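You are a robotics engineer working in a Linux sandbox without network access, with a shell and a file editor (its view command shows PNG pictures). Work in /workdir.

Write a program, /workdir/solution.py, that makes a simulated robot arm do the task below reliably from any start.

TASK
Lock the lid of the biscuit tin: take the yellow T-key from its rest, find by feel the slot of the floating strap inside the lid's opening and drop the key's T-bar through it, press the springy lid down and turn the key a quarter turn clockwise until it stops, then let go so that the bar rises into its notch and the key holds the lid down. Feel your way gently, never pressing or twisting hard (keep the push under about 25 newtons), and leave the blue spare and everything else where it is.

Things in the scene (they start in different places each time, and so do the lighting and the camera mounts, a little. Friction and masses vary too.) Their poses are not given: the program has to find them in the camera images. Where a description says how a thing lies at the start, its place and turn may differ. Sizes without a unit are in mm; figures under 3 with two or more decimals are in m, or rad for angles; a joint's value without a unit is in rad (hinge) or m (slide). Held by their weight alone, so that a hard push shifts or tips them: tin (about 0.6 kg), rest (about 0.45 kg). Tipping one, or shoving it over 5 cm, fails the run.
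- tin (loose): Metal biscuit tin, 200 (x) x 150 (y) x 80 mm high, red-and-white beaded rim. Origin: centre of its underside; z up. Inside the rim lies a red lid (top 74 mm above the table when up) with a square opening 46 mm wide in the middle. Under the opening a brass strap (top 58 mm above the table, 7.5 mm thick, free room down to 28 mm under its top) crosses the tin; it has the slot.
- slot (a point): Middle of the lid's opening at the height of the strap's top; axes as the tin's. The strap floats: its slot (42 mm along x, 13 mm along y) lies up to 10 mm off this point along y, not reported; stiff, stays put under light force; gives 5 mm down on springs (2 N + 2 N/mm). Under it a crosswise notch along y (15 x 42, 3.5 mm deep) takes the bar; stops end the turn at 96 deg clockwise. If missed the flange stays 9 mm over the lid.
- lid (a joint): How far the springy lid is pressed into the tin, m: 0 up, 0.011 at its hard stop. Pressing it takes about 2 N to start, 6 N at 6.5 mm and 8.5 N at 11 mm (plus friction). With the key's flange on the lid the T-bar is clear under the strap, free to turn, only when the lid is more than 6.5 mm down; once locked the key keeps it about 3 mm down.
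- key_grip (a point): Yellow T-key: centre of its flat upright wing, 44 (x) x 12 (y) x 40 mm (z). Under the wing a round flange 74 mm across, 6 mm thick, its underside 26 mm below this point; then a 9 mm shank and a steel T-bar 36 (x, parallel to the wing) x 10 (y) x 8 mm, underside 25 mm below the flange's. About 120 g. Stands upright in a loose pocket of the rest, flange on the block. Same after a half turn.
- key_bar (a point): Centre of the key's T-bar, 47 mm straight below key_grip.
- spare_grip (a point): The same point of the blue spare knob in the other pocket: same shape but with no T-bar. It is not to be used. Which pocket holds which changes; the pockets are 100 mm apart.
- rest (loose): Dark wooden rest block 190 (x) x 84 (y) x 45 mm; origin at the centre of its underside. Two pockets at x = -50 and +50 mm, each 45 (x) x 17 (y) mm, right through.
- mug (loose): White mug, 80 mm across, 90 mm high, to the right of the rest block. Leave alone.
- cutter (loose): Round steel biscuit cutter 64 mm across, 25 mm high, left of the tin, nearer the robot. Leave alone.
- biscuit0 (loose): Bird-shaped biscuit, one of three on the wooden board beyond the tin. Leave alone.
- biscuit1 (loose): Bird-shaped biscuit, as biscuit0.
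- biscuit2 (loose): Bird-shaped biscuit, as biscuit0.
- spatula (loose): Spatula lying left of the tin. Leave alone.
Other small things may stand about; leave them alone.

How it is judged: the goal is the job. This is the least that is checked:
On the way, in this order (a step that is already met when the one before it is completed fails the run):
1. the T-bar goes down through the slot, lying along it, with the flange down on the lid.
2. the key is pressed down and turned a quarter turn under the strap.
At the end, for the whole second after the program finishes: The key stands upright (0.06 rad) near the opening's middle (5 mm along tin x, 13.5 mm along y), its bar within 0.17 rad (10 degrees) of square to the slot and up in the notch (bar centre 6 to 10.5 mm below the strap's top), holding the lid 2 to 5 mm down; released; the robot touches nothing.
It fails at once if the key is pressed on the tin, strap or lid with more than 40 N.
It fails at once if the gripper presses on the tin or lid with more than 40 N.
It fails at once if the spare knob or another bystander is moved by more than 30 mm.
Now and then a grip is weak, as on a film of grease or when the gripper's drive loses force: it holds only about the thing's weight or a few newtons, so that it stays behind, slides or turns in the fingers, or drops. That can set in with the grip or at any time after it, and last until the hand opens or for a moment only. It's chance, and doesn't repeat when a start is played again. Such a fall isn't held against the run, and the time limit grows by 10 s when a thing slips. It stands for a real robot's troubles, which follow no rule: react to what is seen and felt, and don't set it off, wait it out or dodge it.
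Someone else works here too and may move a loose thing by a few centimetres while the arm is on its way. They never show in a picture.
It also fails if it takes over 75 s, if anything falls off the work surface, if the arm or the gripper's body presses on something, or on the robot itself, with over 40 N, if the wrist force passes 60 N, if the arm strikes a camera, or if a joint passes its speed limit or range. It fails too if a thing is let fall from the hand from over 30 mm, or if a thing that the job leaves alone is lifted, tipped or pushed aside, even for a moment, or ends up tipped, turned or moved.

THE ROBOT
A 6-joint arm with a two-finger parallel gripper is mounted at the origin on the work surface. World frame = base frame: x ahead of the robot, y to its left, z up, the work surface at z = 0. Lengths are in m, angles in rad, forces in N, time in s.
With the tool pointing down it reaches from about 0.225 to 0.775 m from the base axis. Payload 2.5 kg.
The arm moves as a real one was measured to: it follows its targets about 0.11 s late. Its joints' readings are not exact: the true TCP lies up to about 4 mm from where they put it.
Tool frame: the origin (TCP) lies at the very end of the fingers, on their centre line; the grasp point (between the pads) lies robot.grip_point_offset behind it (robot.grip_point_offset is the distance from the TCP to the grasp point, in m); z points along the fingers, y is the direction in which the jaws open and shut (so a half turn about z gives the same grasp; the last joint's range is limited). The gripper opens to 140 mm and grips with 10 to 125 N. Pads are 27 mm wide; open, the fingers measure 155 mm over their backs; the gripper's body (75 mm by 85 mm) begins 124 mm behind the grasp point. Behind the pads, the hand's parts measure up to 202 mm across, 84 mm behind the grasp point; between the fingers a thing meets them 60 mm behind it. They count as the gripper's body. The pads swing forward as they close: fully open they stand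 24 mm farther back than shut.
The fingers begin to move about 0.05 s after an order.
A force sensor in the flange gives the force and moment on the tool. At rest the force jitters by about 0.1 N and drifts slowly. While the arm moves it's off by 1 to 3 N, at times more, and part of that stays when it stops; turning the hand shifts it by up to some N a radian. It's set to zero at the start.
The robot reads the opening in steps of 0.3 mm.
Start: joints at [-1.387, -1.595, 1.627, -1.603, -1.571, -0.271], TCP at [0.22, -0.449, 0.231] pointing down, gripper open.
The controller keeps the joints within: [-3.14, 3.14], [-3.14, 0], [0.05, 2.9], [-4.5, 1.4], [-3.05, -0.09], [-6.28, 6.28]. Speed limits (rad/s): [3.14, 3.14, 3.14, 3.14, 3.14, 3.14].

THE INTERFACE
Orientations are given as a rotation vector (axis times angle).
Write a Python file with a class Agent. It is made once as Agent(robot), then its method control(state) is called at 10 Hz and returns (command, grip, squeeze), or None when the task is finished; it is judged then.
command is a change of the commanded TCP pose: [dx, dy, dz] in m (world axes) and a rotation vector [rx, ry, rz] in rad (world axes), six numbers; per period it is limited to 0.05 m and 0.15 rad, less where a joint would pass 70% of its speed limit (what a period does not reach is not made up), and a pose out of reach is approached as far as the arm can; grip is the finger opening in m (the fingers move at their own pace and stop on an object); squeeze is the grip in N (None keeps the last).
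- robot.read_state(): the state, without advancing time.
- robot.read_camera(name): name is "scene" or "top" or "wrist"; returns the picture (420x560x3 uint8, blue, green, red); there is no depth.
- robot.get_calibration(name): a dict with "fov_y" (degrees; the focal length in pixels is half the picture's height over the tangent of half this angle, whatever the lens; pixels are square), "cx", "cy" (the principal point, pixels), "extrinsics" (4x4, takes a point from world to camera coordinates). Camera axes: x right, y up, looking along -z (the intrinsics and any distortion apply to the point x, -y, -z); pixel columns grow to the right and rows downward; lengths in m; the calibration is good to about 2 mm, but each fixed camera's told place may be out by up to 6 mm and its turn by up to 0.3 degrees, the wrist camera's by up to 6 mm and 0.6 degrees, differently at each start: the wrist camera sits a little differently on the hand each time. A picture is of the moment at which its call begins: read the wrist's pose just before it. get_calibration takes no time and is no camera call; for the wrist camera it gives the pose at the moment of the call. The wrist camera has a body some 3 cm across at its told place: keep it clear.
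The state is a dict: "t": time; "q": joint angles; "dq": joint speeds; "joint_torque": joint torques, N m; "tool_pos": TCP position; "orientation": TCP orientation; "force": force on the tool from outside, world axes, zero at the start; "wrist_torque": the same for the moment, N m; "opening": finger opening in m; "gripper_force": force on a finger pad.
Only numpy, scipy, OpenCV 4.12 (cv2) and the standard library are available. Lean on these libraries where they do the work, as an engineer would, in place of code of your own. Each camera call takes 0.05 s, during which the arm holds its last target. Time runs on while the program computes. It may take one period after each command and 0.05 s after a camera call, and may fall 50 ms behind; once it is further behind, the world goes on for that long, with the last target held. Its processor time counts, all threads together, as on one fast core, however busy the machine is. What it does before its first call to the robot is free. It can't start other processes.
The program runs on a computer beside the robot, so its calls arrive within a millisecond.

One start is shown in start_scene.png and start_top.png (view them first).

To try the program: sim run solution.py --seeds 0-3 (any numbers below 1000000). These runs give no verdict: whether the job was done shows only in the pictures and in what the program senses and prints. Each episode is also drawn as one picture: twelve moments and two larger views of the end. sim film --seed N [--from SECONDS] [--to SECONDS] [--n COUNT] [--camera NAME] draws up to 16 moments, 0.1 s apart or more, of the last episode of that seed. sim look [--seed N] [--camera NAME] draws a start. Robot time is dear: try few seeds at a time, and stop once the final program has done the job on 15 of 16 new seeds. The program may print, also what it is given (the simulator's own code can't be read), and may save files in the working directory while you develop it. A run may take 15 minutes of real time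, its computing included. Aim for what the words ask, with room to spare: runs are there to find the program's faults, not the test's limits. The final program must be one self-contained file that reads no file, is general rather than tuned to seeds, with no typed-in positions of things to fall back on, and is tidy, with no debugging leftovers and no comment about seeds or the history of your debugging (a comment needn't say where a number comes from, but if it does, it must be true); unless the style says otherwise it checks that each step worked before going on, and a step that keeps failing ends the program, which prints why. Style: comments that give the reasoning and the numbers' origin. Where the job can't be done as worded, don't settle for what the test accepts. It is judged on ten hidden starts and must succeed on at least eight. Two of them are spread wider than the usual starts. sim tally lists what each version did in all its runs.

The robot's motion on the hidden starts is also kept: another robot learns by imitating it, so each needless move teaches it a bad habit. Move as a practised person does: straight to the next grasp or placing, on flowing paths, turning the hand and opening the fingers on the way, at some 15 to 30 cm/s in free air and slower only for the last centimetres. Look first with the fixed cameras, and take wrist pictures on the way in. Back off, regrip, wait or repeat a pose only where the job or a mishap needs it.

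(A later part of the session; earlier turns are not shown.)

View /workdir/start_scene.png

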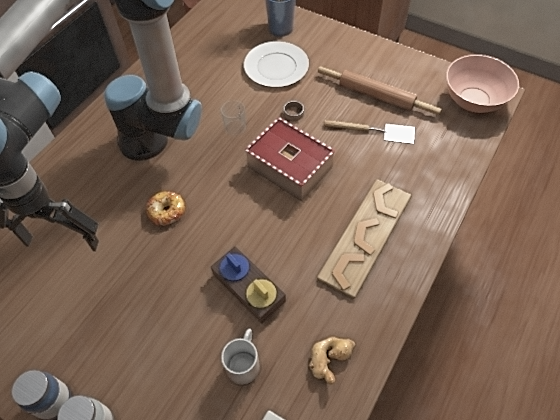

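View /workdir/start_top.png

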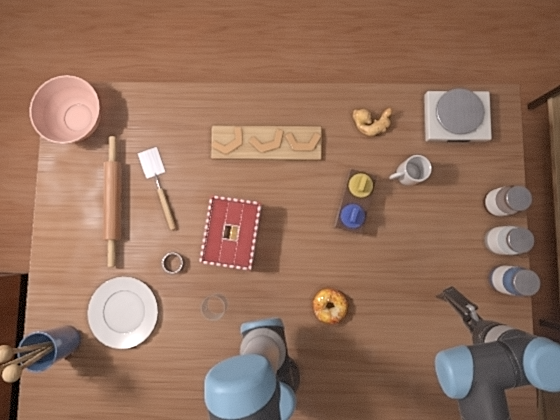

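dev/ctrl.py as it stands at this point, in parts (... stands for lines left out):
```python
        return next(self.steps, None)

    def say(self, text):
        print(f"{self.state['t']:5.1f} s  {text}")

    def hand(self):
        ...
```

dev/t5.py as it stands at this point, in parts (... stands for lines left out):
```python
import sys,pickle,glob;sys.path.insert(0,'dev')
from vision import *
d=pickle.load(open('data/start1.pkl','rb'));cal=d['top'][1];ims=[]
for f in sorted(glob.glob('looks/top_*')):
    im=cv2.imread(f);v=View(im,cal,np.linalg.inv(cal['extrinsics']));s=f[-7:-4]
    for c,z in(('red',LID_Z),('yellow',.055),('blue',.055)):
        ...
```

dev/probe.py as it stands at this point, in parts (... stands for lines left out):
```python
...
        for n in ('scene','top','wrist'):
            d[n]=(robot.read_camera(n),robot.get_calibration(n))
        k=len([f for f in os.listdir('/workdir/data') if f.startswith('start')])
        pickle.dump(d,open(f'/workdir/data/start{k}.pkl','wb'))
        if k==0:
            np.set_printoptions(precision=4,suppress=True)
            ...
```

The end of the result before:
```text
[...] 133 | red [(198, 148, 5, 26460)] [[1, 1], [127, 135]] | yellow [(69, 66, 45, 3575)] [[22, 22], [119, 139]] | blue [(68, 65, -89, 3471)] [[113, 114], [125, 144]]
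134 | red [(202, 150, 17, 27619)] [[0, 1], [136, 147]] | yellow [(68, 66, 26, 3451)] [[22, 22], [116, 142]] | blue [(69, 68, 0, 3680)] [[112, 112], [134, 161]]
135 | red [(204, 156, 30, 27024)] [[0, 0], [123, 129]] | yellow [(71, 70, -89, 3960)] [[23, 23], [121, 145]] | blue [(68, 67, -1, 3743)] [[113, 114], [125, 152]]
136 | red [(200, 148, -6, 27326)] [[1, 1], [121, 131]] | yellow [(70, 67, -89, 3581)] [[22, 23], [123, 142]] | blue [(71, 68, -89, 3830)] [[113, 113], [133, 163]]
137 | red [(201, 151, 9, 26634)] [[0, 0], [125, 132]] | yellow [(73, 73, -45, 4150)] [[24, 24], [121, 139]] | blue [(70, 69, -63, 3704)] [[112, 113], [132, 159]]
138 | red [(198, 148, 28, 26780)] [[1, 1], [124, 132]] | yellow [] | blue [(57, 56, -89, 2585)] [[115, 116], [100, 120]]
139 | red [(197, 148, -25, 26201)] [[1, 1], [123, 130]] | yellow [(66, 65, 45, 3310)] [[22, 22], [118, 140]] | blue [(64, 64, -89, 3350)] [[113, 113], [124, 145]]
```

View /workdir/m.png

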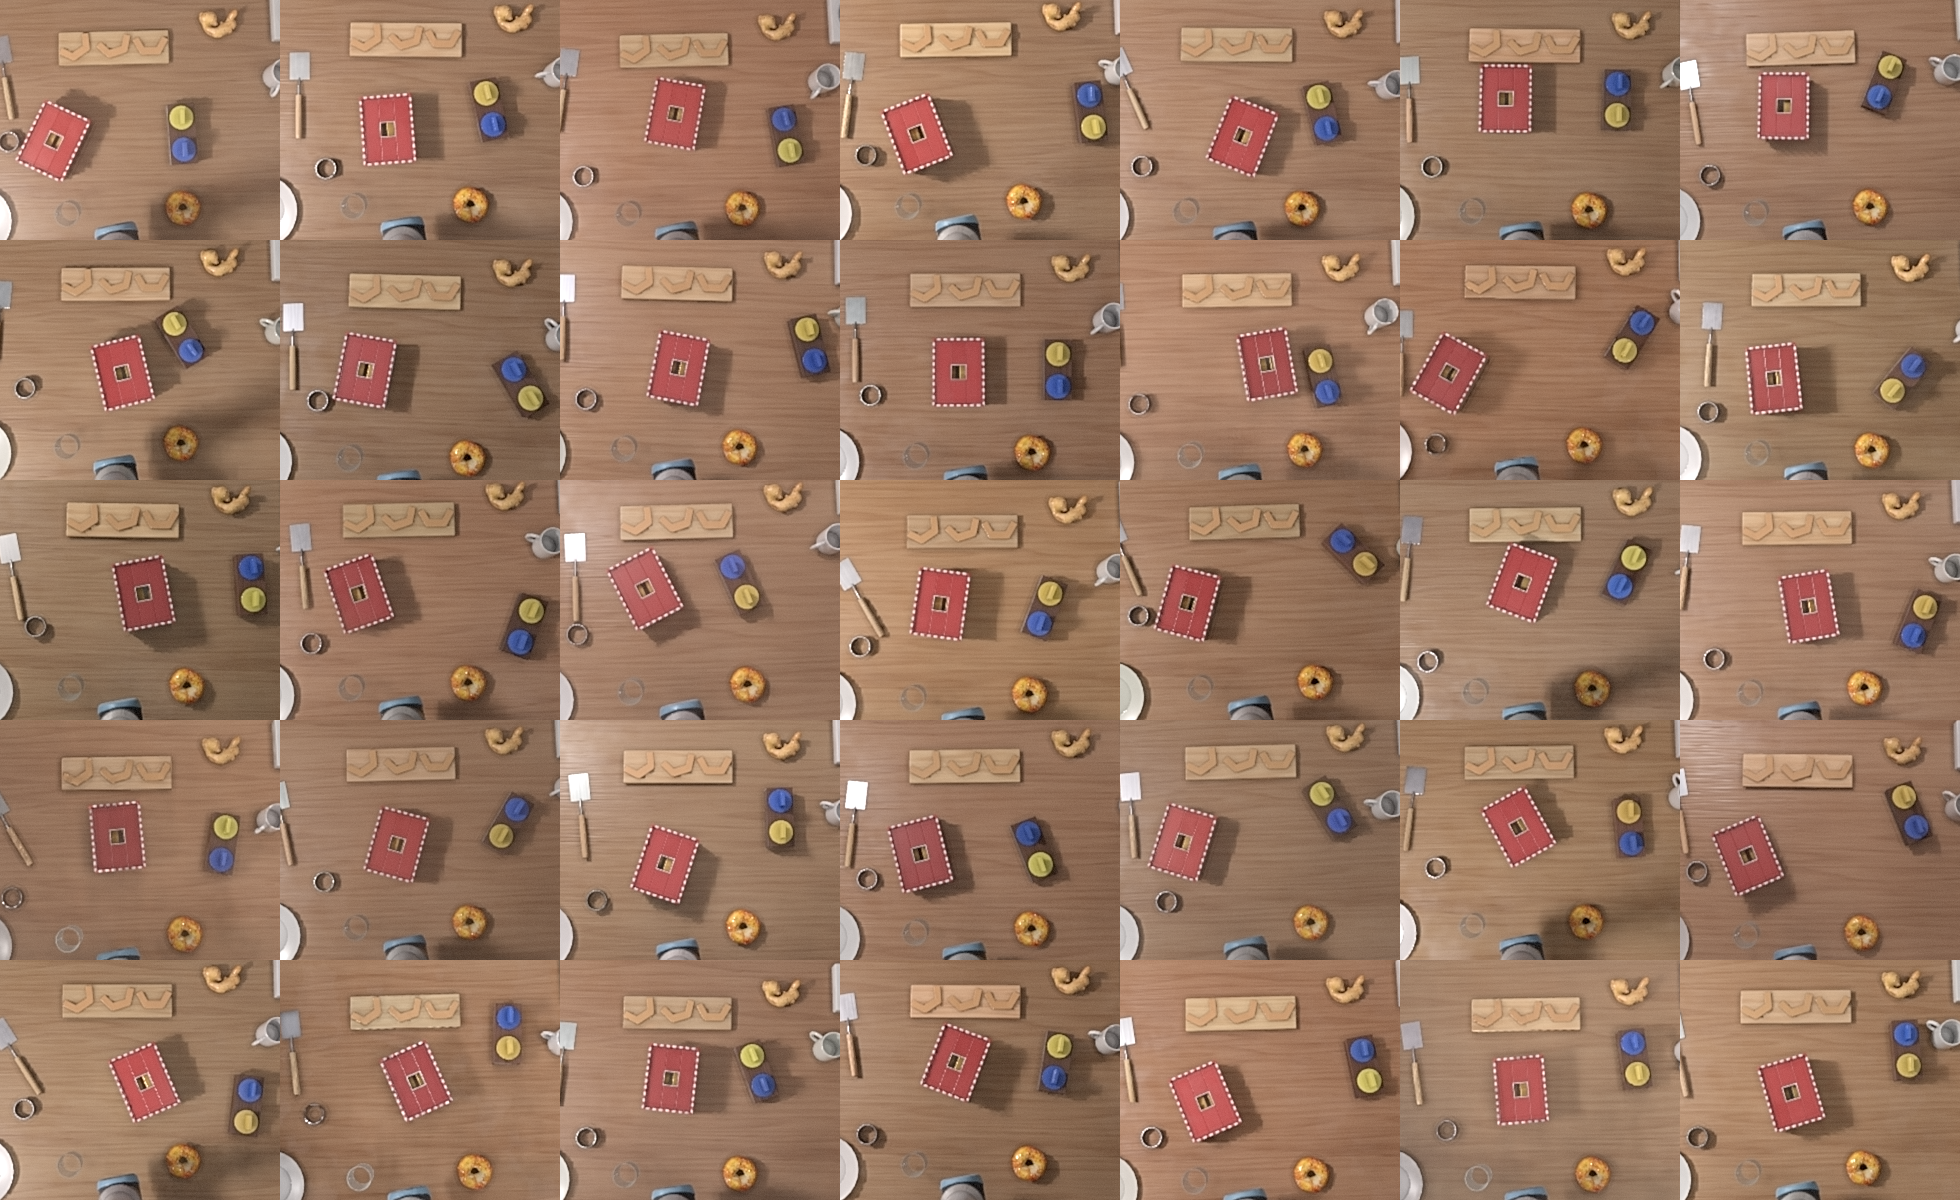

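```bash
cd /workdir; cat > solution.py <<'E'
"""Lock the biscuit tin's lid with the yellow T-key.

A fixed camera finds key and tin roughly. On the way in, the wrist camera (calibrated on the
gripper's own pads) measures both to under a millimetre. The slot is found by feel: the bar lands
at one end of the strap's play and slides across under a light push until the strap springs up
around it. The key is then pressed down, turned until the stop is felt, and eased up into the notch.

A pose is (x, y, z, yaw, pitch, roll). All motion is planned for the key's frame (origin at
key_grip), and the hand follows from how the key sits in it. So turns go about the key's own axis,
and a key that has slid in the fingers needs no more than a new in-hand pose.
"""
import itertools
from collections import deque, namedtuple

import cv2
import numpy as np
from scipy.ndimage import map_coordinates
from scipy.optimize import least_squares
from scipy.spatial import cKDTree
from scipy.spatial.transform import Rotation

cv2.setNumThreads(1)        # the processor time of all threads counts, so more would gain nothing

MM = 0.001
DEG = np.pi / 180

# ------------------------------------------------------------------------------------- geometry

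# From the task description: heights over the table, and the key's parts below key_grip.
LID_Z, STRAP_Z, REST_Z = 74 * MM, 58 * MM, 45 * MM
FLANGE_TOP, FLANGE_UNDER, BAR_UNDER = 20 * MM, 26 * MM, 51 * MM
SLOT_PLAY = 10 * MM
WING = np.array(list(itertools.product((-22, 22), (-6, 6), (-20, 20)))) * MM
# The flange is 74 mm across; the pictures show it faceted, a little less on average.
FLANGE = np.array([(36.8 * MM * np.cos(a), 36.8 * MM * np.sin(a), -z)
                   for a in np.arange(48) * np.pi / 24 for z in (FLANGE_TOP, FLANGE_UNDER)])

# Centres of the rim's white beads in the tin's frame, measured from wrist pictures. The long
# sides start with white and end with red, so a half turn does not map the beads onto themselves.
BEAD_Z = 81 * MM
BEADS = np.array([(x, y, 0) for x in (-100, 100) for y in range(-60, 61, 20)]
                 + [(x, y, 0) for y in (-75, 75) for x in range(-95, 86, 20)]) * MM
ON_SHORT_SIDE = np.arange(len(BEADS)) < 14

# Outline of one fully open pad as the wrist camera sees it (tool frame; the other pad is its mirror
# image). The 140 mm opening and 27 mm width are given; the rest was measured from wrist pictures.
PAD = np.array([(13.5, 76.6, -72), (13.5, 76.6, -27), (13.5, 70, -27),
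                (-13.5, 70, -27), (-13.5, 70, -67)]) * MM

# Heights of key_grip over the table.
ON_REST = REST_Z + FLANGE_UNDER
ON_STRAP = STRAP_Z + BAR_UNDER              # the bar has missed the slot
ON_LID = LID_Z + FLANGE_UNDER               # the bar is through, the lid still up
PRESSED = ON_LID - 9 * MM                   # midway between bar clear (6.5) and hard stop (11)
EASED = ON_LID - 4 * MM                     # bar in the notch, 1 mm short of its roof
OVER_LID = LID_Z + BAR_UNDER + 10 * MM
CRUISE = BEAD_Z + BAR_UNDER + 20 * MM       # the bar clears the rim by 20 mm, the spare by 10

FLIP = np.diag([1.0, -1.0, -1.0, 1.0])      # tool frame <-> "hand" frame, whose z points up


def matrix(pose):
    T = np.eye(4)
    T[:3, :3] = Rotation.from_euler("ZYX", pose[3:]).as_matrix()
    T[:3, 3] = pose[:3]
    return T


def pose_of(T, near_yaw=0.0):
    pose = np.r_[T[:3, 3], Rotation.from_matrix(T[:3, :3]).as_euler("ZYX")]
    pose[3] = nearest(pose[3], near_yaw)
    return pose


def nearest(angle, to, period=2 * np.pi):
    """The angle plus as many periods as bring it nearest to `to`."""
    return to + (angle - to + period / 2) % period - period / 2


def apply(T, points):
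    return points @ T[:3, :3].T + T[:3, 3]


def unit(vectors):
    return vectors / np.linalg.norm(vectors, axis=-1, keepdims=True)


def tilt(pose):
    return np.arccos(np.cos(pose[4]) * np.cos(pose[5]))


def spread(length, angle):
    """How far a fit may stray from its guess, the same along and about every axis."""
    return np.array([length] * 3 + [angle] * 3)


# --------------------------------------------------------------------------------------- vision

Patch = namedtuple("Patch", "centre long short yaw area contour")

# Hue bands (OpenCV's 0-180). The lighting moves the key's hue between about 19 and 27 and the wood's
# lies just below, so several bands are cut and a patch is then chosen by its size.
HUES = {"yellow": [(low, 40) for low in (23, 21, 19, 17, 15)],
        "red": [(168, high) for high in (182, 184, 186)],
        "blue": [(104, 126)]}


class View:
    """A picture and the pinhole camera that took it; `camera` takes camera to world points."""

    def __init__(self, image, calibration, camera):
        self.image, self.camera, self.inverse = image, camera, np.linalg.inv(camera)
        self.focal = image.shape[0] / 2 / np.tan(calibration["fov_y"] * DEG / 2)
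        self.centre = np.array([calibration["cx"], calibration["cy"]])

    def project(self, points):
        p = apply(self.inverse, points)
        return self.centre + self.focal * p[:, :2] * (1, -1) / -p[:, 2:]

    def on_plane(self, pixels, z):
        """World x, y of the pixels if they lie at height z."""
        p = (pixels - self.centre) * (1, -1) / self.focal
        rays = np.c_[p, -np.ones(len(p))] @ self.camera[:3, :3].T
        return self.camera[:2, 3] + rays[:, :2] * (z - self.camera[2, 3]) / rays[:, 2:]

    def inside(self, pixels, margin):
        return np.all((pixels > margin) & (pixels < np.array(self.image.shape[1::-1]) - margin), axis=1)

    def patches(self, colour, z):
        """Patches of a colour, measured as if they lay flat at height z."""
        hue, saturation, value = cv2.split(cv2.cvtColor(cv2.GaussianBlur(self.image, (3, 3), 0), cv2.COLOR_BGR2HSV))
        vivid, found = (saturation > 80) & (value > 40), []
        for low, high in HUES[colour]:
            mask = vivid & ((hue.astype(np.int16) - low) % 180 <= high - low)
            for contour in cv2.findContours(mask.astype(np.uint8), cv2.RETR_EXTERNAL, cv2.CHAIN_APPROX_SIMPLE)[0]:
                if len(contour) > 7 and cv2.contourArea(contour) > 100:
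                    outline = self.on_plane(contour[:, 0], z).astype(np.float32)
                    centre, (a, b), angle = cv2.minAreaRect(outline)
                    found.append(Patch(np.array(centre), max(a, b), min(a, b), (angle + 90 * (b > a)) * DEG,
                                       cv2.contourArea(outline), contour))
        return found

    def knobs(self, colour, z):
        """Solid patches the size of the key or the spare, however it lies (a flange has 4300 mm2)."""
        return [p for p in self.patches(colour, z)
                if 55 * MM < p.long < 100 * MM and p.area > max(1500 * MM ** 2, 0.5 * p.long * p.short)]

    def key_near(self, place, z, radius):
        """The fullest patch of the yellow knob that lies nearest to `place`, or None."""
        knobs = self.knobs("yellow", z)
        first = min(knobs, key=lambda p: np.linalg.norm(p.centre - place), default=None)
        if first is None or np.linalg.norm(first.centre - place) > radius:
            return None
        return max((p for p in knobs if np.linalg.norm(p.centre - first.centre) < 15 * MM),
                   key=lambda p: p.area * cv2.contourArea(p.contour) / cv2.contourArea(cv2.convexHull(p.contour)))


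def rough_tin(view):
    """Pose of the rim from the red patch that is most like the tin's 200 x 150 mm, or None."""
    def misfit(p):
        return abs(p.long - 0.200) + abs(p.short - 0.150)

    lid = min(view.patches("red", LID_Z), key=misfit, default=None)
    return None if lid is None or misfit(lid) > 35 * MM else np.r_[lid.centre, BEAD_Z, lid.yaw, 0, 0]


def rough_key(view):
    """Pose of the key, or None. It is the yellow knob 100 mm from a blue one, and their line is its x."""
    z = ON_REST - 15 * MM
    pairs = [(key, spare) for spare in view.knobs("blue", z) for key in view.knobs("yellow", z)
             if abs(np.linalg.norm(key.centre - spare.centre) - 0.100) < 20 * MM]
    if not pairs:
        return None
    key, spare = min(pairs, key=lambda pair: abs(pair[0].area - 4000 * MM ** 2))
    return np.r_[key.centre, ON_REST, np.arctan2(*(spare.centre - key.centre)[::-1]), 0, 0]


def sample(image, pixels):
    return map_coordinates(image, [pixels[..., 1], pixels[..., 0]], order=1, mode="nearest")


def find_edges(image, pixels, normals, reach):
    """Offset along each normal of the steepest fall in `image` within `reach` pixels, and its size."""
    offsets = np.arange(-reach - 1, reach + 1.1, 0.5)
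    profile = sample(image, pixels[:, None] + offsets[:, None] * normals[:, None])
    fall = profile[:, :-4] - profile[:, 4:]
    rows, best = np.arange(len(fall)), fall[:, 1:-1].argmax(axis=1) + 1
    before, peak, after = fall[rows, best - 1], fall[rows, best], fall[rows, best + 1]
    vertex = (after - before) / (2 * np.maximum(2 * peak - before - after, 1e-3))
    return offsets[best + 2] + 0.5 * np.clip(vertex, -1, 1), peak


def robust_fit(residuals, start, guess, sigma, pixel_scale):
    """Pose by least squares with a Cauchy loss on the pixels, held to `guess` (sigma 0: not at all free)."""
    free = sigma > 0

    def full(x):
        pose = start.copy()
        pose[free] += x * sigma[free]
        return pose

    def cost(x):
        pose = full(x)
        r = residuals(pose) / pixel_scale
        return np.r_[np.sign(r) * np.sqrt(np.log1p(r * r)), (pose - guess)[free] / sigma[free]]

    return full(least_squares(cost, np.zeros(free.sum()), method="lm", xtol=1e-3, ftol=1e-3).x)


def calibrate_mount(view):
    """True pose of the wrist camera in the tool frame, and the share of the pads' outline it explains.

    The told pose, which `view` has, is out by up to 6 mm: more than the slot's 3 mm of room.
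    """
    darkness = -view.image[..., 2].astype(np.float32)
    along = np.linspace(0.2, 0.8, 8)[:, None, None]
    grid = np.mgrid[-24:25, -24:25].reshape(2, -1).T        # 6 mm and 0.6 degrees make some 20 pixels
    points, normals, pixels = [], [], []
    for side in (-1, 1):
        corners = PAD * (1, side, 1)
        outline = view.project(corners)
        normal = unit(np.diff(outline, axis=0)[:, ::-1] * (1, -1))
        normal *= np.sign(np.sum(normal * (outline[1:] - outline.mean(axis=0)), axis=1, keepdims=True))
        points.append((corners[:-1] + along * np.diff(corners, axis=0)).reshape(-1, 3))
        normals.append(np.tile(normal, (len(along), 1)))
        moved = view.project(points[-1]) + grid[:, None]
        contrast = sample(darkness, moved - 1.5 * normals[-1]) - sample(darkness, moved + 1.5 * normals[-1])
        pixels.append(moved[np.clip(contrast, 0, 50).sum(axis=1).argmax()])
    points, normals, pixels = np.vstack(points), np.vstack(normals), np.vstack(pixels)
    error = np.zeros(6)
    for reach, pixel_scale in ((3, 6.0), (3, 1.0), (2, 1.0)):
        offset, contrast = find_edges(darkness, pixels, normals, reach)
        edges, seen = pixels + offset[:, None] * normals, contrast > 15

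        def residuals(e):
            return np.sum((view.project(apply(matrix(e), points)) - edges) * normals, axis=1)[seen]

        error = robust_fit(residuals, error, np.zeros(6), spread(3 * MM, 0.3 * DEG), pixel_scale)
        pixels = view.project(apply(matrix(error), points))
    return np.linalg.inv(matrix(error)) @ view.camera, np.sum(np.abs(residuals(error)) < 1.5) / len(points)


def track_tin(view, guess):
    """Pose of the rim from its white beads, or None if too few are seen."""
    blue, green, red = cv2.split(view.image)
    least, most = cv2.min(cv2.min(blue, green), red), cv2.max(cv2.max(blue, green), red)
    _, _, stats, centres = cv2.connectedComponentsWithStats(((least > 0.8 * most) & (least > 110)).astype(np.uint8))
    size = stats[:, 4] * ((view.camera[2, 3] - BEAD_Z) / view.focal / MM) ** 2      # a bead has about 70 mm2
    spots = view.on_plane(centres, guess[2])
    likely = ((size > 25) & (size < 150) & (stats[:, 4] > 0.4 * stats[:, 2] * stats[:, 3])
              & view.inside(centres, 10) & (np.linalg.norm(spots - guess[:2], axis=1) < 0.2))
    centres, spots = centres[likely], spots[likely]
    steps = np.diff(spots[cKDTree(spots).query_pairs(22 * MM, output_type="ndarray")], axis=1)[:, 0]
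    steps = steps[np.linalg.norm(steps, axis=1) > 18 * MM]
    if len(steps) < 6:
        return None
    # Neighbouring beads give the yaw up to quarter turns; every pairing of a spot with a bead then
    # votes for a centre. The beads repeat every 20 mm, so a short and a long side must both be seen.
    along = np.median(nearest(np.arctan2(steps[:, 1], steps[:, 0]), guess[3], np.pi / 2))
    options = []
    for yaw in (along, along + np.pi):
        votes = (spots[:, None] - apply(matrix([0, 0, 0, yaw, 0, 0]), BEADS)[:, :2]).reshape(-1, 2)
        counts = cKDTree(votes).query_ball_point(votes, 4 * MM, return_length=True)
        agree = np.flatnonzero(np.linalg.norm(votes - votes[counts.argmax()], axis=1) < 4 * MM)
        options.append((np.r_[votes[agree].mean(axis=0), guess[2], yaw, 0, 0], *np.divmod(agree, len(BEADS))))
    pose, spot, bead = max(options, key=lambda option: len(option[1]))
    if min(ON_SHORT_SIDE[bead].sum(), (~ON_SHORT_SIDE[bead]).sum()) < 4:
        return None

    def residuals(p):
        return (view.project(apply(matrix(p), BEADS[bead])) - centres[spot]).ravel()

    # The tin is level; a little tilt is allowed to absorb the camera's.
    pose = robust_fit(residuals, pose, pose, np.array([10 * MM] * 3 + [5 * DEG, 0.5 * DEG, 0.5 * DEG]), 0.7)
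    if np.median(np.abs(residuals(pose))) > 0.8:
        return None
    return np.r_[pose[:3], nearest(pose[3], guess[3], np.pi), 0, 0]


def key_outline(view, pose):
    """Points (key frame) on the silhouette of flange and wing, with their outward image normals."""
    T, hulls = matrix(pose), []
    for part in (FLANGE, WING):
        pixels = view.project(apply(T, part))
        order = cv2.convexHull(pixels.astype(np.float32), returnPoints=False)[:, 0]
        side = np.roll(pixels[order], -1, axis=0) - pixels[order]
        hulls.append((part[order], pixels[order], unit(side[:, ::-1] * (1, -1))))
    points, normals = [], []
    for (corners, _, normal), (_, other, other_normal) in zip(hulls, hulls[::-1]):
        side = np.roll(corners, -1, axis=0) - corners
        counts = np.maximum(1, np.linalg.norm(side, axis=1) // (2.4 * MM)).astype(int)
        index = np.repeat(np.arange(len(side)), counts)
        p = corners[index] + side[index] * np.concatenate([(np.arange(n) + 0.5) / n for n in counts])[:, None]
        outside = np.sum((view.project(apply(T, p))[:, None] - other) * other_normal, axis=2).max(axis=1) > 1
        points.append(p[outside])
        normals.append(normal[index][outside])
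    return np.vstack(points), np.vstack(normals)


def fit_key(view, guess, sigma):
    """Key pose whose silhouette lies on the yellow edges, and the share of the silhouette that does."""
    image, pose = view.image.astype(np.float32), guess
    yellowness, green = image @ np.float32([-1, 2, -1]), image[..., 1]      # about 0 on wood and fingers
    for reach in (10, 4, 3):
        points, normals = key_outline(view, pose)
        pixels = view.project(apply(matrix(pose), points))
        offset, contrast = find_edges(yellowness, pixels, normals, reach)
        edges, seen = pixels + offset[:, None] * normals, (contrast > 10) & view.inside(pixels, 3)
        # Colour is blurred in these pictures and brightness is sharp, so finish on the brightness.
        (down, fall), (up, rise) = (find_edges(g, edges, normals, 1.5) for g in (green, -green))
        edges += (np.where(fall > rise, down, up) * (np.maximum(fall, rise) > 25))[:, None] * normals
        # Where the flange's side is in shadow the edge found is its upper one: allow either.
        upper = np.maximum(points, (-1, -1, -FLANGE_TOP))

        def residuals(p):
            T = matrix(p)
            a, b = (np.sum((view.project(apply(T, q)) - edges) * normals, axis=1)[seen] for q in (points, upper))
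            return np.where(np.abs(a) < np.abs(b), a, b)

        pose = robust_fit(residuals, pose, guess, sigma, reach / 4)
    return pose, np.sum(np.abs(residuals(pose)) < 1) / len(points)


def wing_yaw(view, pose, span):
    """Yaw of the key, within `span` of the pose's, from the shading along the wing's long edges."""
    green = cv2.GaussianBlur(view.image[..., 1].astype(np.float32), (3, 3), 0)
    edges = np.array([(x, y, z) for y in (-6, 6) for z in (-20, 20) for x in np.linspace(-19, 19, 16)]) * MM
    yaws, scores = pose[3] + np.arange(-span, span, DEG), []
    for yaw in yaws:
        pixels = view.project(apply(matrix(np.r_[pose[:3], yaw, 0, 0]), edges)).reshape(4, 16, 2)
        normal = unit((pixels[:, -1:] - pixels[:, :1])[..., ::-1] * (1, -1))
        across = sample(green, pixels + np.arange(-3, 4)[:, None, None, None] * normal)
        # The median along an edge ignores whatever crosses only part of it.
        scores.append(np.abs(np.median(across[2:] - across[:-2], axis=2)).max(axis=0).sum())
    return yaws[np.argmax(np.convolve(scores, [1, 2, 3, 2, 1], "same"))]


def silhouette(view, pose, centre):
    """Mask of the key in a 240 pixel square about `centre`."""
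    mask = np.zeros((240, 240), np.uint8)
    for part in (FLANGE, WING):
        pixels = view.project(apply(matrix(pose), part)) - centre + 120
        cv2.fillConvexPoly(mask, cv2.convexHull((pixels * 16).astype(np.int32)), 1, shift=4)
    return mask


def centroid(shape):
    m = cv2.moments(shape)
    return np.array([m["m10"], m["m01"]]) / max(m["m00"], 1), m["m00"]


def overlap(view, pose, patch):
    """Intersection over union of the key's silhouette and a patch, with their centroids made to meet."""
    middle = view.project(pose[None, :3])[0]
    drawn = silhouette(view, pose, middle)
    shift = np.round(centroid(drawn)[0] - centroid(patch.contour)[0]).astype(np.int32)
    seen = cv2.fillPoly(np.zeros_like(drawn), [patch.contour + shift], 1)
    return cv2.countNonZero(drawn & seen) / cv2.countNonZero(drawn | seen)


def search_key(wrist, patch, scene):
    """Pose of a key that may lie any way, and how well it fits, from its patch in a wrist picture.

    One silhouette leaves open which way the flange leans; the scene camera's slanted view settles it.
    """
    centre, area = centroid(patch.contour)
    # On a flat surface it rests on the flange's rim and on the bar's side (38 degrees), the bar's
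    # end (53) or the wing (128); caught in the pocket or the opening, or on an edge, it leans less.
    leans = [(0, 0), (0, 14), (0, 26), (0, 38), (0, 52), (20, 0), (53, 0), (0, 128)]
    options = []
    for (pitch, roll), yaw in itertools.product(leans, range(0, 360, 15)):
        pose = np.r_[patch.centre, ON_REST, np.array([yaw, pitch, roll]) * DEG]
        for _ in range(2):          # match the patch's size by height, then its centroid by place
            drawn, size = centroid(silhouette(wrist, pose, centre))
            below = pose[:3] - wrist.camera[:3, 3]
            pose[:3] += below * (np.sqrt(size / area) - 1)
            pose[:2] -= np.diff(wrist.on_plane(np.array([centre, centre + drawn - 120]), pose[2]), axis=0)[0]
        options.append((overlap(wrist, pose, patch), pose))
    best = max(options, key=lambda option: option[0])[1]
    side = scene.key_near(best[:2], best[2] - 15 * MM, 60 * MM)

    def agreement(pose):
        return overlap(scene, pose, side) if side else 0.0

    options.sort(key=lambda option: -option[0] - agreement(option[1]))
    fits = [fit_key(wrist, pose, spread(8 * MM, 8 * DEG)) for _, pose in options[:8]]
    return max(fits, key=lambda fit: fit[1] + 2 * agreement(fit[0]))


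# --------------------------------------------------------------------------------------- motion

PERIOD = 0.1
SPEED, ACCELERATION = 0.30, 0.6             # m/s, m/s2
TURN_SPEED, TURN_ACCELERATION = 1.3, 3.0    # rad/s, rad/s2: under the 0.15 rad allowed per period
SQUEEZE = 50.0                              # N
JAW_ROOM = 38 * MM                          # opening beyond the width to be gripped
FINGER_GAP = 3.5 * MM                       # fingertips over the flange: all that a weak grip can slide up
TRIES, DEADLINE = 6, 62.0                   # no new try begins after 62 s of the 75


class Mishap(Exception):
    """A step did not work; the text says what was seen or felt."""


def braking_speed(distance, acceleration):
    """The speed from which steps of one period can still stop within `distance`."""
    half = acceleration * PERIOD / 2
    return min(np.sqrt(2 * acceleration * distance + half ** 2) - half, distance / PERIOD)


def plan_grasp(key, heading):
    """The key's pose in the hand, the width gripped and the hand's yaw, for a hand kept near upright.

    The wing is taken by its flat sides, or by its ends if the key has fallen over sideways.
    """
    K = matrix(key)
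    by_ends = abs(K[2, 1]) > max(abs(K[2, 0]), np.sin(18 * DEG))
    jaw = K[:3, 0 if by_ends else 1]
    up = unit(np.array([0, 0, 1]) - jaw * jaw[2])
    ahead, lean = np.cross(jaw, up), np.arccos(min(1.0, up @ K[:3, 2]))
    # The camera sits ahead of the fingers. Put it where the key leans, so that it looks at the
    # flange's top; with an upright key put it towards `heading`.
    towards = K[:3, 2] if lean > 10 * DEG else np.array([np.cos(heading), np.sin(heading), 0])
    ahead *= np.sign(ahead @ towards)
    hand = np.eye(4)
    hand[:3, :3] = np.c_[ahead, np.cross(up, ahead), up]
    # A leaning flange comes nearer to one corner of the 27 mm wide pads.
    hand[:3, 3] = apply(K, np.array([0, 0, FINGER_GAP + 13.5 * MM * np.sin(lean) - FLANGE_TOP]))
    return pose_of(np.linalg.inv(hand) @ K), (44 if by_ends else 12) * MM, np.arctan2(ahead[1], ahead[0])


class Agent:
    """Each step of the job is a generator that yields one command per period."""

    def __init__(self, robot):
        self.robot = robot
        self.state = robot.read_state()
        self.forces = deque([self.state["force"]], maxlen=6)
        self.lens = robot.get_calibration("wrist")
        self.told_mount = np.linalg.inv(self.lens["extrinsics"] @ self.hand() @ FLIP)
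        self.mount, self.mount_share = self.told_mount, 0.0
        self.held = np.zeros(6)             # the key's pose in the hand, planned or measured
        self.pose = pose_of(self.hand())    # the commanded pose of the key's frame
        self.velocity = np.zeros(6)
        self.jaws, self.width = self.state["opening"], 0.0
        self.key = self.tin = None          # as last seen
        self.holding = self.through = False     # the key is in the fingers; its bar is through the slot
        self.zero = 0.0                     # the vertical force with the key hanging free
        self.steps = self.job()

    def control(self, state):
        self.state = state
        self.forces.append(state["force"])
        return next(self.steps, None)

    def say(self, text):
        print(f"{self.state['t']:5.1f} s  {text}")

    # ---------------------------------------------------------------------------------- feeling

    def hand(self):
        T = np.eye(4)
        T[:3, :3] = Rotation.from_rotvec(self.state["orientation"]).as_matrix()
        T[:3, 3] = self.state["tool_pos"]
        return T @ FLIP

    def actual(self):
        """Where the key's frame is now; the arm runs about a period behind its command."""
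        return pose_of(self.hand() @ matrix(self.held), self.pose[3])

    def push(self):
        return self.state["force"][2] - self.zero

    def bumped(self):
        """The reading wanders by 1 to 3 N in motion, so a contact is a larger jump from the last few."""
        return np.linalg.norm(self.forces[-1] - np.median(self.forces, axis=0)) > 7

    def check_grip(self):
        if abs(self.state["opening"] - self.width + 1 * MM) > 4 * MM:       # the pads give about 1 mm
            self.holding = False
            raise Mishap("the fingers have lost their hold on the key")

    # ---------------------------------------------------------------------------------- looking

    def fixed_view(self, name):
        calibration = self.robot.get_calibration(name)
        return View(self.robot.read_camera(name), calibration, np.linalg.inv(calibration["extrinsics"]))

    def wrist_view(self):
        self.state = self.robot.read_state()
        return View(self.robot.read_camera("wrist"), self.lens, self.hand() @ FLIP @ self.mount)

    def see_pads(self):
        mount, share = calibrate_mount(View(self.robot.read_camera("wrist"), self.lens, self.told_mount))
        if share > max(self.mount_share, 0.35):
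            self.mount, self.mount_share = mount, share

    def see_tin(self, view):
        tin = track_tin(view, self.tin)
        if tin is not None:
            self.tin = tin
        return tin is not None

    def see_key(self, view, span=25 * DEG):
        """Update the pose of the key where it lies; someone may have moved it since the last look."""
        guess, upright = self.key.copy(), tilt(self.key) == 0
        if upright:
            patch = view.key_near(guess[:2], guess[2] - 18 * MM, 90 * MM)
            if patch and np.linalg.norm(patch.centre - guess[:2]) > 5 * MM:
                guess[:2] = patch.centre
        key, share = fit_key(view, guess, np.r_[10 * MM, 10 * MM, 3 * MM, [0 if upright else 3 * DEG] * 3])
        if share < 0.55:
            return False
        if upright:
            key[3] = wing_yaw(view, key, span)
        self.key = key
        return True

    def see_held(self, view):
        """Whether the key has slid or turned in the fingers; if so its in-hand pose is updated."""
        view = View(view.image, self.lens, FLIP @ self.mount)
        held, share = fit_key(view, self.held, spread(3 * MM, 1.5 * DEG))
        if share < 0.5:         # the fingers hide a quarter of the outline; less than half means a larger slip
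            for down, swing in ((0, 0), (10, 0), (20, 0), (30, 0), (5, -15), (5, 15)):
                guess = pose_of(matrix([0, 0, -down * MM, 0, swing * DEG, 0]) @ matrix(self.held), self.held[3])
                other, other_share = fit_key(view, guess, spread(5 * MM, 5 * DEG))
                if other_share > share + 0.1:
                    held, share = other, other_share
        # Only sliding along the pads and swinging about the jaws' axis are possible.
        change = pose_of(matrix(held) @ np.linalg.inv(matrix(self.held)))
        shift = held[:3] - self.held[:3]
        if share < 0.4 or (abs(shift[0]) < 2 * MM and abs(shift[2]) < 2.2 * MM and abs(change[4]) < 4 * DEG):
            return False
        held = pose_of(matrix([0, 0, 0, 0, change[4], 0]) @ matrix(self.held), self.held[3])
        held[:3] = self.held[:3] + shift * (1, 0, 1)
        self.set_held(held)
        self.say(f"the key has slid {np.linalg.norm(shift) / MM:.0f} mm in the fingers")
        return True

    def survey(self):
        self.see_pads()
        for name in ("top", "scene"):
            if self.tin is None or self.key is None:
                view = self.fixed_view(name)
                self.tin = rough_tin(view) if self.tin is None else self.tin
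                self.key = rough_key(view) if self.key is None else self.key
        if self.tin is None or self.key is None:
            raise Mishap(f"the fixed cameras do not show the {'tin' if self.tin is None else 'key'}")

    # ----------------------------------------------------------------------------------- moving

    def set_held(self, held):
        """Change the key's pose in the hand, leaving the hand's own command as it is."""
        self.pose = pose_of(matrix(self.pose) @ np.linalg.inv(matrix(self.held)) @ matrix(held), self.pose[3])
        self.held = held

    def in_tin(self, y, height, turn=0.0):
        """Upright key pose over the tin's middle, `y` along the strap's play, turned clockwise by `turn`."""
        return np.r_[apply(matrix(self.tin), np.array([0, y, height - BEAD_Z])), self.tin[3] - turn, 0, 0]

    def tin_point(self, pose):
        """The pose's x and y in the tin's frame, and its height over the table."""
        return apply(np.linalg.inv(matrix(self.tin)), pose[:3]) + (0, 0, BEAD_Z)

    def step(self, goal, vertical=SPEED, turn=TURN_SPEED):
        """One period towards the goal, with limited acceleration, so the goal may change on the way."""
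        to_hand = np.linalg.inv(matrix(self.held))
        before = matrix(self.pose) @ to_hand
        for axes, limit, acceleration in ((slice(0, 2), SPEED, ACCELERATION), (slice(2, 3), vertical, ACCELERATION),
                                          (slice(3, 6), turn, TURN_ACCELERATION)):
            error = (goal - self.pose)[axes]
            distance = np.linalg.norm(error) + 1e-12
            change = error / distance * min(limit, braking_speed(distance, acceleration)) - self.velocity[axes]
            # The 1.2 leaves some braking in reserve for a goal that comes nearer.
            self.velocity[axes] += change * min(1, 1.2 * acceleration * PERIOD / (np.linalg.norm(change) + 1e-12))
        self.pose = self.pose + self.velocity * PERIOD
        after = matrix(self.pose) @ to_hand
        turned = Rotation.from_matrix(after[:3, :3] @ before[:3, :3].T).as_rotvec()
        return np.r_[after[:3, 3] - before[:3, 3], turned], self.jaws, SQUEEZE

    def swoop(self, goal, floor, arrival):
        """One period of an arc down onto the goal that stays above `floor` until it is lined up."""
        distance, angle = np.linalg.norm((goal - self.pose)[:2]), np.linalg.norm((goal - self.pose)[3:])
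        time_left = max(distance / SPEED + min(np.sqrt(distance / 2 / ACCELERATION), SPEED / 2 / ACCELERATION),
                        angle / TURN_SPEED) + PERIOD
        vertical = min(0.2, arrival + 3 * abs(self.pose[2] - goal[2]))      # slow for the last centimetres
        if distance > 4 * MM or angle > 3 * DEG:
            if self.pose[2] < floor - 5 * MM and distance > 10 * MM:
                goal = np.r_[self.pose[:2], floor, self.pose[3:]]
            else:
                vertical = min(vertical, max(self.pose[2] - floor, 0) / time_left)
        return self.step(goal, vertical, turn=np.clip(1.5 * angle / time_left, 0.25, TURN_SPEED))

    def reached(self, goal, tolerance=0.5 * MM):
        error = goal - self.pose
        return np.linalg.norm(error[:3]) < tolerance and np.linalg.norm(error[3:]) < 0.5 * DEG

    def move(self, goal, **speeds):
        while not self.reached(goal):
            yield self.step(goal, **speeds)

    def halt(self):
        """Stop where the arm is, which also takes back what it has not yet done of its command."""
        self.velocity[:] = 0
        yield self.step(self.actual())
        self.velocity[:] = 0

    # ---------------------------------------------------------------------------------- the job

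    def pick(self):
        """Swoop onto the key, looking at it on the way in, and grip its wing."""
        hand_yaw = self.state["q"][0] - self.state["q"][5]      # unwrapped, with the hand pointing down
        # Of the two equal grasps take the one with little turning and the camera away from the base.
        heading = (hand_yaw + np.arctan2(self.key[1], self.key[0])) / 2
        held, self.width, grasp_yaw = plan_grasp(self.key, heading)
        self.set_held(held)
        self.key[3] = nearest(self.key[3], self.pose[3] + nearest(grasp_yaw, heading) - hand_yaw)
        seen = False
        for tick in itertools.count():
            distance = np.linalg.norm((self.key - self.pose)[:2])
            if self.mount_share < 0.6 and distance > 0.15 and self.jaws > 0.139:
                if tick % 3 == 2:       # the pads stood against something dark: try a new background
                    self.see_pads()
            else:
                self.jaws = self.width + JAW_ROOM
            if tick % 3 == 0 and distance < 0.10 and self.pose[2] > self.key[2] + 12 * MM:
                seen = self.see_key(self.wrist_view()) or seen
            if not seen and self.pose[2] < self.key[2] + 35 * MM and distance < 10 * MM:
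                raise Mishap("the wrist camera does not show the key where it was")
            if self.bumped():
                raise Mishap("the hand met something on its way to the key")
            if self.reached(self.key, 1.5 * MM):
                break
            # 55 mm up, the fingertips pass over wing, spare, mug and rim.
            yield self.swoop(self.key, max(self.key[2], ON_REST) + 55 * MM, arrival=0.03)
        self.zero = np.median(self.forces, axis=0)[2]
        self.jaws = 0.0
        for _ in range(10):
            yield self.step(self.key)
            if self.state["gripper_force"] > 0.8 * SQUEEZE:
                self.check_grip()
                self.holding = True
                return
        raise Mishap("the grip did not build up")

    def lift(self):
        """Draw the key straight up until it may move sideways, and check that it came along."""
        start = self.pose.copy()
        # The bar reaches 25 mm into its pocket; it passes rim height within the first 2 cm sideways.
        while self.pose[2] < max(start[2], ON_REST) + 30 * MM:
            yield self.step(np.r_[start[:2], max(CRUISE, start[2] + 35 * MM), start[3:]])
            self.check_grip()
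        depth = self.held[2]
        if self.see_held(self.wrist_view()) and self.held[2] < depth - 4 * MM:
            # Put it back while it is still over its place, rather than carry it on a failing grip.
            while not self.reached(start, 2 * MM) and not self.bumped():
                yield self.step(start, vertical=0.06)
            self.holding = False
            raise Mishap("the grip is too weak to carry the key")

    def carry(self):
        """Bring the bar into the opening, just above the near end of the slot's play."""
        self.tin[3] = nearest(self.tin[3], self.pose[3], np.pi)
        side, seen = np.copysign(1, self.tin_point(self.pose)[1]), False
        for tick in itertools.count(1):
            goal = self.in_tin(side * SLOT_PLAY, ON_STRAP + 4 * MM)
            distance = np.linalg.norm((goal - self.pose)[:2])
            if self.reached(goal, 2 * MM):
                return
            if distance > 45 * MM:      # not yet inside the rim
                turn = 1.5 * np.linalg.norm((goal - self.pose)[3:]) / (distance / SPEED + 0.2)
                yield self.step(np.r_[goal[:2], CRUISE, goal[3:]], turn=np.clip(turn, 0.25, TURN_SPEED))
            else:
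                yield self.swoop(goal, goal[2] + OVER_LID - ON_STRAP - 4 * MM, arrival=0.02)
            self.check_grip()
            if self.bumped():
                raise Mishap("the key met something on its way to the opening")
            if tick % 3 == 0 and distance < 0.20:
                view = self.wrist_view()
                self.see_held(view)
                seen = self.see_tin(view) or seen
            if not seen and distance < 10 * MM and self.pose[2] < OVER_LID - 4 * MM:
                self.tin = next((t for t in map(rough_tin, map(self.fixed_view, ("scene", "top"))) if t is not None),
                                self.tin)
                raise Mishap("the wrist camera does not show the tin where it was")

    def find_slot(self):
        """Lower the bar onto the strap and slide it across until the strap springs up around it.

        The strap pushes back with 2 N + 2 N/mm; 4.5 N is well above the sensor's noise and too little to
        drag the tin. The bar has 3 mm of room in the slot, and at 9 mm/s it stops about half way across.
        """
        side = np.copysign(1, self.tin_point(self.pose)[1])
        y, free = side * SLOT_PLAY, deque(list(self.forces)[-2:], maxlen=4)
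        while True:
            height = self.tin_point(self.actual())[2]
            if height > ON_STRAP + 1.5 * MM and abs(self.forces[-1][2] - np.median(free, axis=0)[2]) < 2:
                free.append(self.forces[-1])
            self.zero = np.median(free, axis=0)[2]
            goal, vertical = self.in_tin(y, ON_LID), 0.013
            if self.push() > 2.5:
                y -= side * 0.9 * MM
                goal = self.in_tin(y, ON_LID)
                goal[2] = self.pose[2] + (self.push() - 4.5) * 0.12 * MM
            elif height < ON_STRAP - 6 * MM:        # lower than the strap can give, and no push
                view = self.wrist_view()
                self.see_tin(view)
                if not self.see_held(view):
                    break
            if abs(y) > SLOT_PLAY + 4 * MM or self.push() > 15:
                raise Mishap("the bar did not drop through the slot")
            yield self.step(goal, vertical)
            self.check_grip()
        self.through = True
        self.say(f"through the slot, {self.tin_point(self.pose)[1] / MM:+.1f} mm off the middle")

    def press(self):
        """Press the lid 9 mm down with the flange (about 7.5 N), checking the key's height by sight."""
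        # Count the turn from the slot's direction, which a key gripped anew may already have left.
        self.tin[3] = nearest(self.tin[3], self.pose[3] + 60 * DEG, np.pi)
        y, turned = self.tin_point(self.pose)[1], self.tin[3] - self.pose[3]
        for _ in range(3):
            goal = self.in_tin(y, PRESSED, turned)
            while not self.reached(goal) and self.push() < 13:
                yield self.step(goal, vertical=0.025)
            yield self.step(goal if self.push() < 13 else self.actual())
            self.check_grip()
            view = self.wrist_view()
            self.see_tin(view)
            if not self.see_held(view):
                break
        if not 3 < self.push() < 16 or self.tin_point(self.pose)[2] > PRESSED + 2 * MM:
            self.holding = False
            raise Mishap(f"the lid does not go down as it should (push {self.push():.0f} N)")

    def turn(self):
        """Turn clockwise until the stop is felt.

        The flange rubs with under 0.1 N m and the tin starts to turn with the key at about 0.2 N m, so
        the last degrees before the stop at 96 are crept up on, and a rise of 0.05 N m ends the turn.
        """
        start, tin_yaw, limit = self.pose.copy(), self.tin[3], 0.15
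        goal = np.r_[start[:3], tin_yaw - 103 * DEG, start[4:]]
        twists = deque([self.state["wrist_torque"][2]], maxlen=6)
        limit += twists[0]
        while True:
            turned = tin_yaw - self.pose[3]
            yield self.step(goal, turn=min(TURN_SPEED, 6 * DEG + braking_speed(max(92.5 * DEG - turned, 0),
                                                                               TURN_ACCELERATION)))
            self.check_grip()
            twist = self.state["wrist_torque"][2]
            felt = twist > limit or (turned > 90 * DEG and twist > np.median(twists) + 0.05)
            twists.append(twist)
            if felt or self.reached(goal):
                yield from self.halt()
                self.see_tin(self.wrist_view())
                turned = self.tin[3] - self.pose[3]
                if turned > 88 * DEG:
                    self.say(f"turned {turned / DEG:.0f} degrees, {'to the stop' if felt else 'no stop felt'}")
                    return
                limit += 0.1            # if the tin has stayed put, it was only more friction than usual
                if abs(self.tin[3] - tin_yaw) > 2 * DEG or limit > twists[0] + 0.5:
                    self.holding = False
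                    raise Mishap(f"the key jams after {turned / DEG:.0f} degrees")

    def let_go(self, rise):
        self.holding, self.jaws = False, self.width + JAW_ROOM
        goal = self.pose + np.r_[self.velocity[:2] * np.linalg.norm(self.velocity[:2]) / 2 / ACCELERATION, 0, 0, 0, 0]
        for _ in range(10):
            yield self.step(goal)
            if self.state["opening"] > self.width + 6 * MM:
                break
        goal[2] += rise
        yield from self.move(goal, vertical=0.15)
        yield self.step(goal)

    def release(self):
        """Let the lid lift the bar into the notch, open the fingers, and check the lock by sight."""
        # At the stop the bar has under 1 mm of room in the notch; square to the slot it has 2.5 mm.
        goal = self.in_tin(self.tin_point(self.pose)[1], EASED, 90.5 * DEG)
        # A bar that misses the notch stops at 6.5 mm and the push turns into a pull.
        while not self.reached(goal) and self.push() > -1.5:
            yield self.step(goal, vertical=0.014, turn=0.5)
        yield self.step(self.pose)
        rose = self.push() > -1.5
        self.key = self.pose.copy()
        yield from self.let_go(60 * MM)
        view = self.wrist_view()
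        if not (self.see_key(view) and self.see_tin(view)):
            raise Mishap("the wrist camera does not show the key in the tin")
        depth = ON_LID - self.tin_point(self.key)[2]
        skew = nearest(self.tin[3] - self.key[3] - 90 * DEG, 0, np.pi)
        report = f"lid about {depth / MM:.1f} mm down, bar {skew / DEG:+.0f} degrees off square"
        # Locked is 3 mm down; a key in the slot gives 0 and one that has missed the notch 6.5.
        if not (rose and 1.5 * MM < depth < 5.5 * MM and abs(skew) < 8 * DEG):
            raise Mishap("not locked: " + report)
        self.say("locked: " + report)

    def find_key(self):
        """With the hand empty, find out where and how the key lies now."""
        if self.through:
            self.key = self.actual()
        if self.jaws == 0 or self.pose[2] < self.key[2] + 40 * MM:
            yield from self.let_go(max(0, self.key[2] + 60 * MM - self.pose[2]))
        for _ in range(3):
            view = self.wrist_view()
            self.see_tin(view)
            patch = view.key_near(self.pose[:2], ON_REST - 15 * MM, 0.15)
            if patch:
                key, share = search_key(view, patch, self.fixed_view("scene"))
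                if share > 0.7 and view.inside(patch.contour[:, 0], 5).all():
                    break
            for name in ("scene", "top"):
                patch = patch or self.fixed_view(name).key_near(self.pose[:2], ON_REST - 15 * MM, 0.35)
            # Look from higher up, with the key a little ahead of the fingers so that they do not hide it.
            self.set_held(np.zeros(6))
            ahead = 30 * MM * np.array([np.cos(self.pose[3]), np.sin(self.pose[3])])
            goal = np.r_[patch.centre - ahead if patch else self.pose[:2], 0.18, self.pose[3], 0, 0]
            yield from self.move(goal)
            yield self.step(goal)
        else:
            raise Mishap("the key is not to be seen")
        if tilt(key) < 8 * DEG:
            key[3:] = wing_yaw(view, key, 90 * DEG), 0, 0
        elif tilt(key) > 75 * DEG:
            raise Mishap("the key lies on its wing, where the fingers cannot reach it")
        x, y, height = self.tin_point(key)
        self.key = key
        self.through = tilt(key) == 0 and max(abs(x), abs(y)) < 20 * MM and abs(height - ON_LID + 3 * MM) < 7 * MM
        self.say(f"the key is {'in the slot' if self.through else 'found'}, leaning {tilt(key) / DEG:.0f} degrees")

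    def attempt(self, again):
        if again and not self.holding:
            yield from self.find_key()
        if not self.holding:
            yield from self.pick()
        if not self.through:
            yield from self.lift()
            yield from self.carry()
            yield from self.find_slot()
        if tilt(self.held) > 12 * DEG:
            # A key picked up askew now stands in the slot, where it can be gripped square for the turn.
            yield from self.move(self.in_tin(self.tin_point(self.pose)[1], ON_LID - 1 * MM), vertical=0.025)
            yield from self.find_key()
            yield from self.attempt(again=False)
        else:
            yield from self.press()
            yield from self.turn()
            yield from self.release()

    def job(self):
        try:
            self.survey()
        except Mishap as mishap:
            self.say(f"stopping: {mishap}")
            return
        for tries in range(TRIES):
            try:
                yield from self.attempt(again=tries > 0)
                return
            except Mishap as mishap:
                self.say(mishap)
                if self.state["t"] > DEADLINE:
                    break
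        self.say("stopping: this keeps failing, and the lid is not locked")
E
cat > dev/t5.py <<'E'
import sys,pickle,glob,time;sys.path.insert(0,'.')
from solution import *
np.set_printoptions(precision=1,suppress=True,linewidth=200)
U=np.array([MM]*3+[DEG]*3)
d=pickle.load(open('data/start1.pkl','rb'));cal=d['top'][1]
for f in sorted(glob.glob('looks/top_*')):
    v=View(cv2.imread(f),cal,np.linalg.inv(cal['extrinsics']));t=time.time();a,b=rough_tin(v),rough_key(v)
    print(f[-7:-4],None if a is None else (a/U)[[0,1,3]],None if b is None else (b/U)[[0,1,3]],round(time.time()-t,3))
for k in range(8):
    d=pickle.load(open(f'data/start{k}.pkl','rb'));s=''
    for n in('top','scene'):
        v=View(d[n][0],d[n][1],np.linalg.inv(d[n][1]['extrinsics']));a,b=rough_tin(v),rough_key(v)
        s+=f"{n} {None if a is None else (a/U)[[0,1,3]]} {None if b is None else (b/U)[[0,1,3]]} "
    print(s)
for f in sorted(glob.glob('data/run_*')):
    d=pickle.load(open(f,'rb'));H=[]
    for p in d['pics']:
        if p['tag']=='carry' or (p['tag']=='lock' and p['st']['opening']<.02):
            v=View(p['im'],p['cal'],FLIP@d['mount']);t=time.time();k,q=fit_key(v,np.array([0,0,.0165,0,0,0]),spread(3*MM,1.5*DEG));H.append(np.r_[k/U,q*100,(time.time()-t)*1000])
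    p=d['pics'][0];print(f,np.min(H,0),np.max(H,0))
E
python3 dev/t5.py
```

```text
100 [436.8 229.7 155.2] [ 516.1 -161.4 -175.4] 0.023
101 [474.   66.4   5.8] [ 593.8 -241.6 -168. ] 0.015
102 [523.8  43.4 170.4] [ 416.5 -313.8   10.7] 0.017
103 [458.3 159.7  22.5] [ 490. -392.    8.] 0.018
104 [454.3  19.4 159.4] [ 582.3 -218.4 -166.7] 0.019
105 [570.3  74.2   1. ] [ 524.4 -275.3   -1.3] 0.015
106 [545.1  81.    1. ] [ 679.6 -254.8  159.5] 0.016
107 [464.7  20.7  15.2] [ 624.1 -140.4 -148.8] 0.016
108 [470.4 134.5 171. ] [ 391.1 -379.6   29.6] 0.027
109 [477.4  32.7 169.9] [ 609.3 -373.1 -167.2] 0.015
110 [466.8  32.1   1. ] [ 529.2 -278.5  179.6] 0.02
111 [492.3 -54.8  10.9] [ 506.2 -221.4 -167.3] 0.016
112 [459.5 246.1 153. ] [ 540.7 -299.2  -32.5] 0.019
113 [444.6 107.5   7.6] [ 413.3 -260.2  -39.1] 0.022
114 [525.2 -43.4  11.4] [ 512.1 -391.1    3.3] 0.024
115 [522.  156.3  20.3] [ 477.2 -384.   158.9] 0.017
116 [536.5 137.4  29. ] [ 518.8 -179.5   26. ] 0.016
117 [491.3  88.7 173.4] [ 529.6 -253.9  159.2] 0.024
118 [491.6 189.  166.6] [ 626.7 -366.6   44.5] 0.01
119 [558.4  22.6 160.9] [ 647.2 -329.   154.5] 0.01
120 [483.3   0.8  10.2] [ 487.9 -365.2  156.1] 0.01
121 [514.1  39.7   6. ] [ 551.8 -304.1  170.8] 0.01
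122 [490.8  37.3 165.4] [ 523.  -287.9  -30.4] 0.014
123 [427.5  72.4 162.8] [ 535.7 -288.1    1.4] 0.017
124 [458.8 149.2  15.3] [ 432.7 -223.7   21.8] 0.014
125 [494.3 204.4 164.6] [ 656.6 -228.  -147.4] 0.015
126 [544.5  35.1  30. ] [ 601.  -313.3 -176. ] 0.015
127 [453.2 188.5  24. ] [ 646.8 -298.5 -158.4] 0.014
128 [498.3 -46.5  23.9] [ 380.  -365.2   -8.1] 0.015
129 [502.  -19.7  25.1] [ 613.8 -311.8   -1.1] 0.015
130 [507.9  55.9 175. ] [ 585.1 -197.7 -160.1] 0.015
131 [558.   41.6 160.4] [ 618.8 -282.3  170.7] 0.014
132 [435.5 134.6  23.9] [ 510.3 -378.1   12.7] 0.011
133 [472.5  26.1   5.7] [ 530.3 -340.4    7.7] 0.01
134 [463.9  55.2  17.7] [ 556.5 -312.3    4.2] 0.015
135 [435.9 101.9  28.9] [ 491.5 -387.5   -5.2] 0.016
136 [435.   83.7 174.4] [ 552.7 -347.    -2.5] 0.017
137 [460.1   3.    9.5] [ 510.  -407.7  176.4] 0.016
138 [530.1 120.8  27.5] [ 530.7 -317.4  157.8] 0.011
139 [443.4 140.6 156.3] [ 439.  -350.3   -5.4] 0.01
top [507.4 154.7  25.6] [ 495.7 -144.3  -13.4] scene [513.6 149.   25.6] [ 505.4 -156.1  -14.5] 
top [515.5  67.2 156.8] [ 581.4 -212.8 -176. ] scene [504.1  76.5 157. ] [ 575.9 -209.7 -175.5] 
top [522.2   4.6   4.5] [ 587.6 -321.9  173.8] scene [519.6   8.3   5.2] [ 589.  -322.6  172.9] 
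top [484.   55.  152.3] [ 616.9 -265.1 -174.6] scene [468.8  63.7 152.2] [ 609.4 -267.3 -175.6] 
top [536.3  37.  155.7] [ 590.5 -265.6   -4.3] scene [530.6  43.  156.2] [ 592.8 -268.5   -2.4] 
top [486.7  54.3 167.5] [ 478.6 -319.4  165.2] scene [485.2  53.7 167.8] [ 482.5 -326.8  165.1] 
top [519.   27.  172.6] [ 532.1 -286.2  160. ] scene [534.1  31.6 173.9] [ 537.9 -284.3  161. ] 
top [525.9 147.1 165.1] [ 402.4 -249.3  -15.4] scene [521.1 145.6 162.1] [ 399.6 -247.6  -14.8] 
data/run_393_200.pkl [-0.1  0.6 15.5 -1.6  1.1 -1.4 70.5 22.6] [ 0.6  1.1 17.  -0.6  1.4 -0.9 79.8 29.6]
data/run_401_140.pkl [ 0.3  0.9 15.5 -1.9  1.1 -1.1 74.5 25.8] [ 0.5  1.3 15.9 -1.3  1.2 -0.8 76.9 34.8]
data/run_409_106.pkl [ 0.4  0.3 16.6 -2.9  0.8 -2.2 69.5 27.7] [ 0.8  1.5 17.2  0.2  1.7  0.6 76.  37. ]
data/run_456_14.pkl [ 0.1  0.5 15.2 -1.5  0.7 -0.4 76.9 20.2] [ 1.   0.9 16.3 -0.7  1.6  0.2 77.9 27.8]
data/run_458_233.pkl [ 0.3  0.7 15.3 -1.8  1.1 -1.3 71.2 23.6] [ 0.8  1.3 16.1 -0.2  1.8 -0.4 78.6 33.8]
data/run_477_104.pkl [-0.1  0.6 15.5 -2.3  0.3 -1.3 69.5 20.4] [ 0.3  1.  16.6 -1.5  1.4 -0.9 75.  27.2]
data/run_498_44.pkl [-0.1  0.6 15.8 -1.3  0.7 -1.5 75.  22. ] [ 0.4  1.1 16.5 -0.   1.4 -1.  79.8 24.4]
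data/run_509_155.pkl [ 0.7 -0.1 15.7 -2.2  0.6 -2.2 73.1 20.1] [ 1.2  1.4 16.6  0.   2.1  1.1 77.1 30.2]
data/run_515_68.pkl [-0.2  0.6 15.3 -1.8  0.8 -1.3 71.7 13.9] [ 0.3  1.4 16.6 -0.4  1.3 -0.9 78.8 37.9]
data/run_520_106.pkl [-0.2  0.1 14.6 -2.3  0.7 -1.5 71.4 14.2] [ 0.4  1.6 15.8  0.3  0.9  0.9 78.1 23.8]
```

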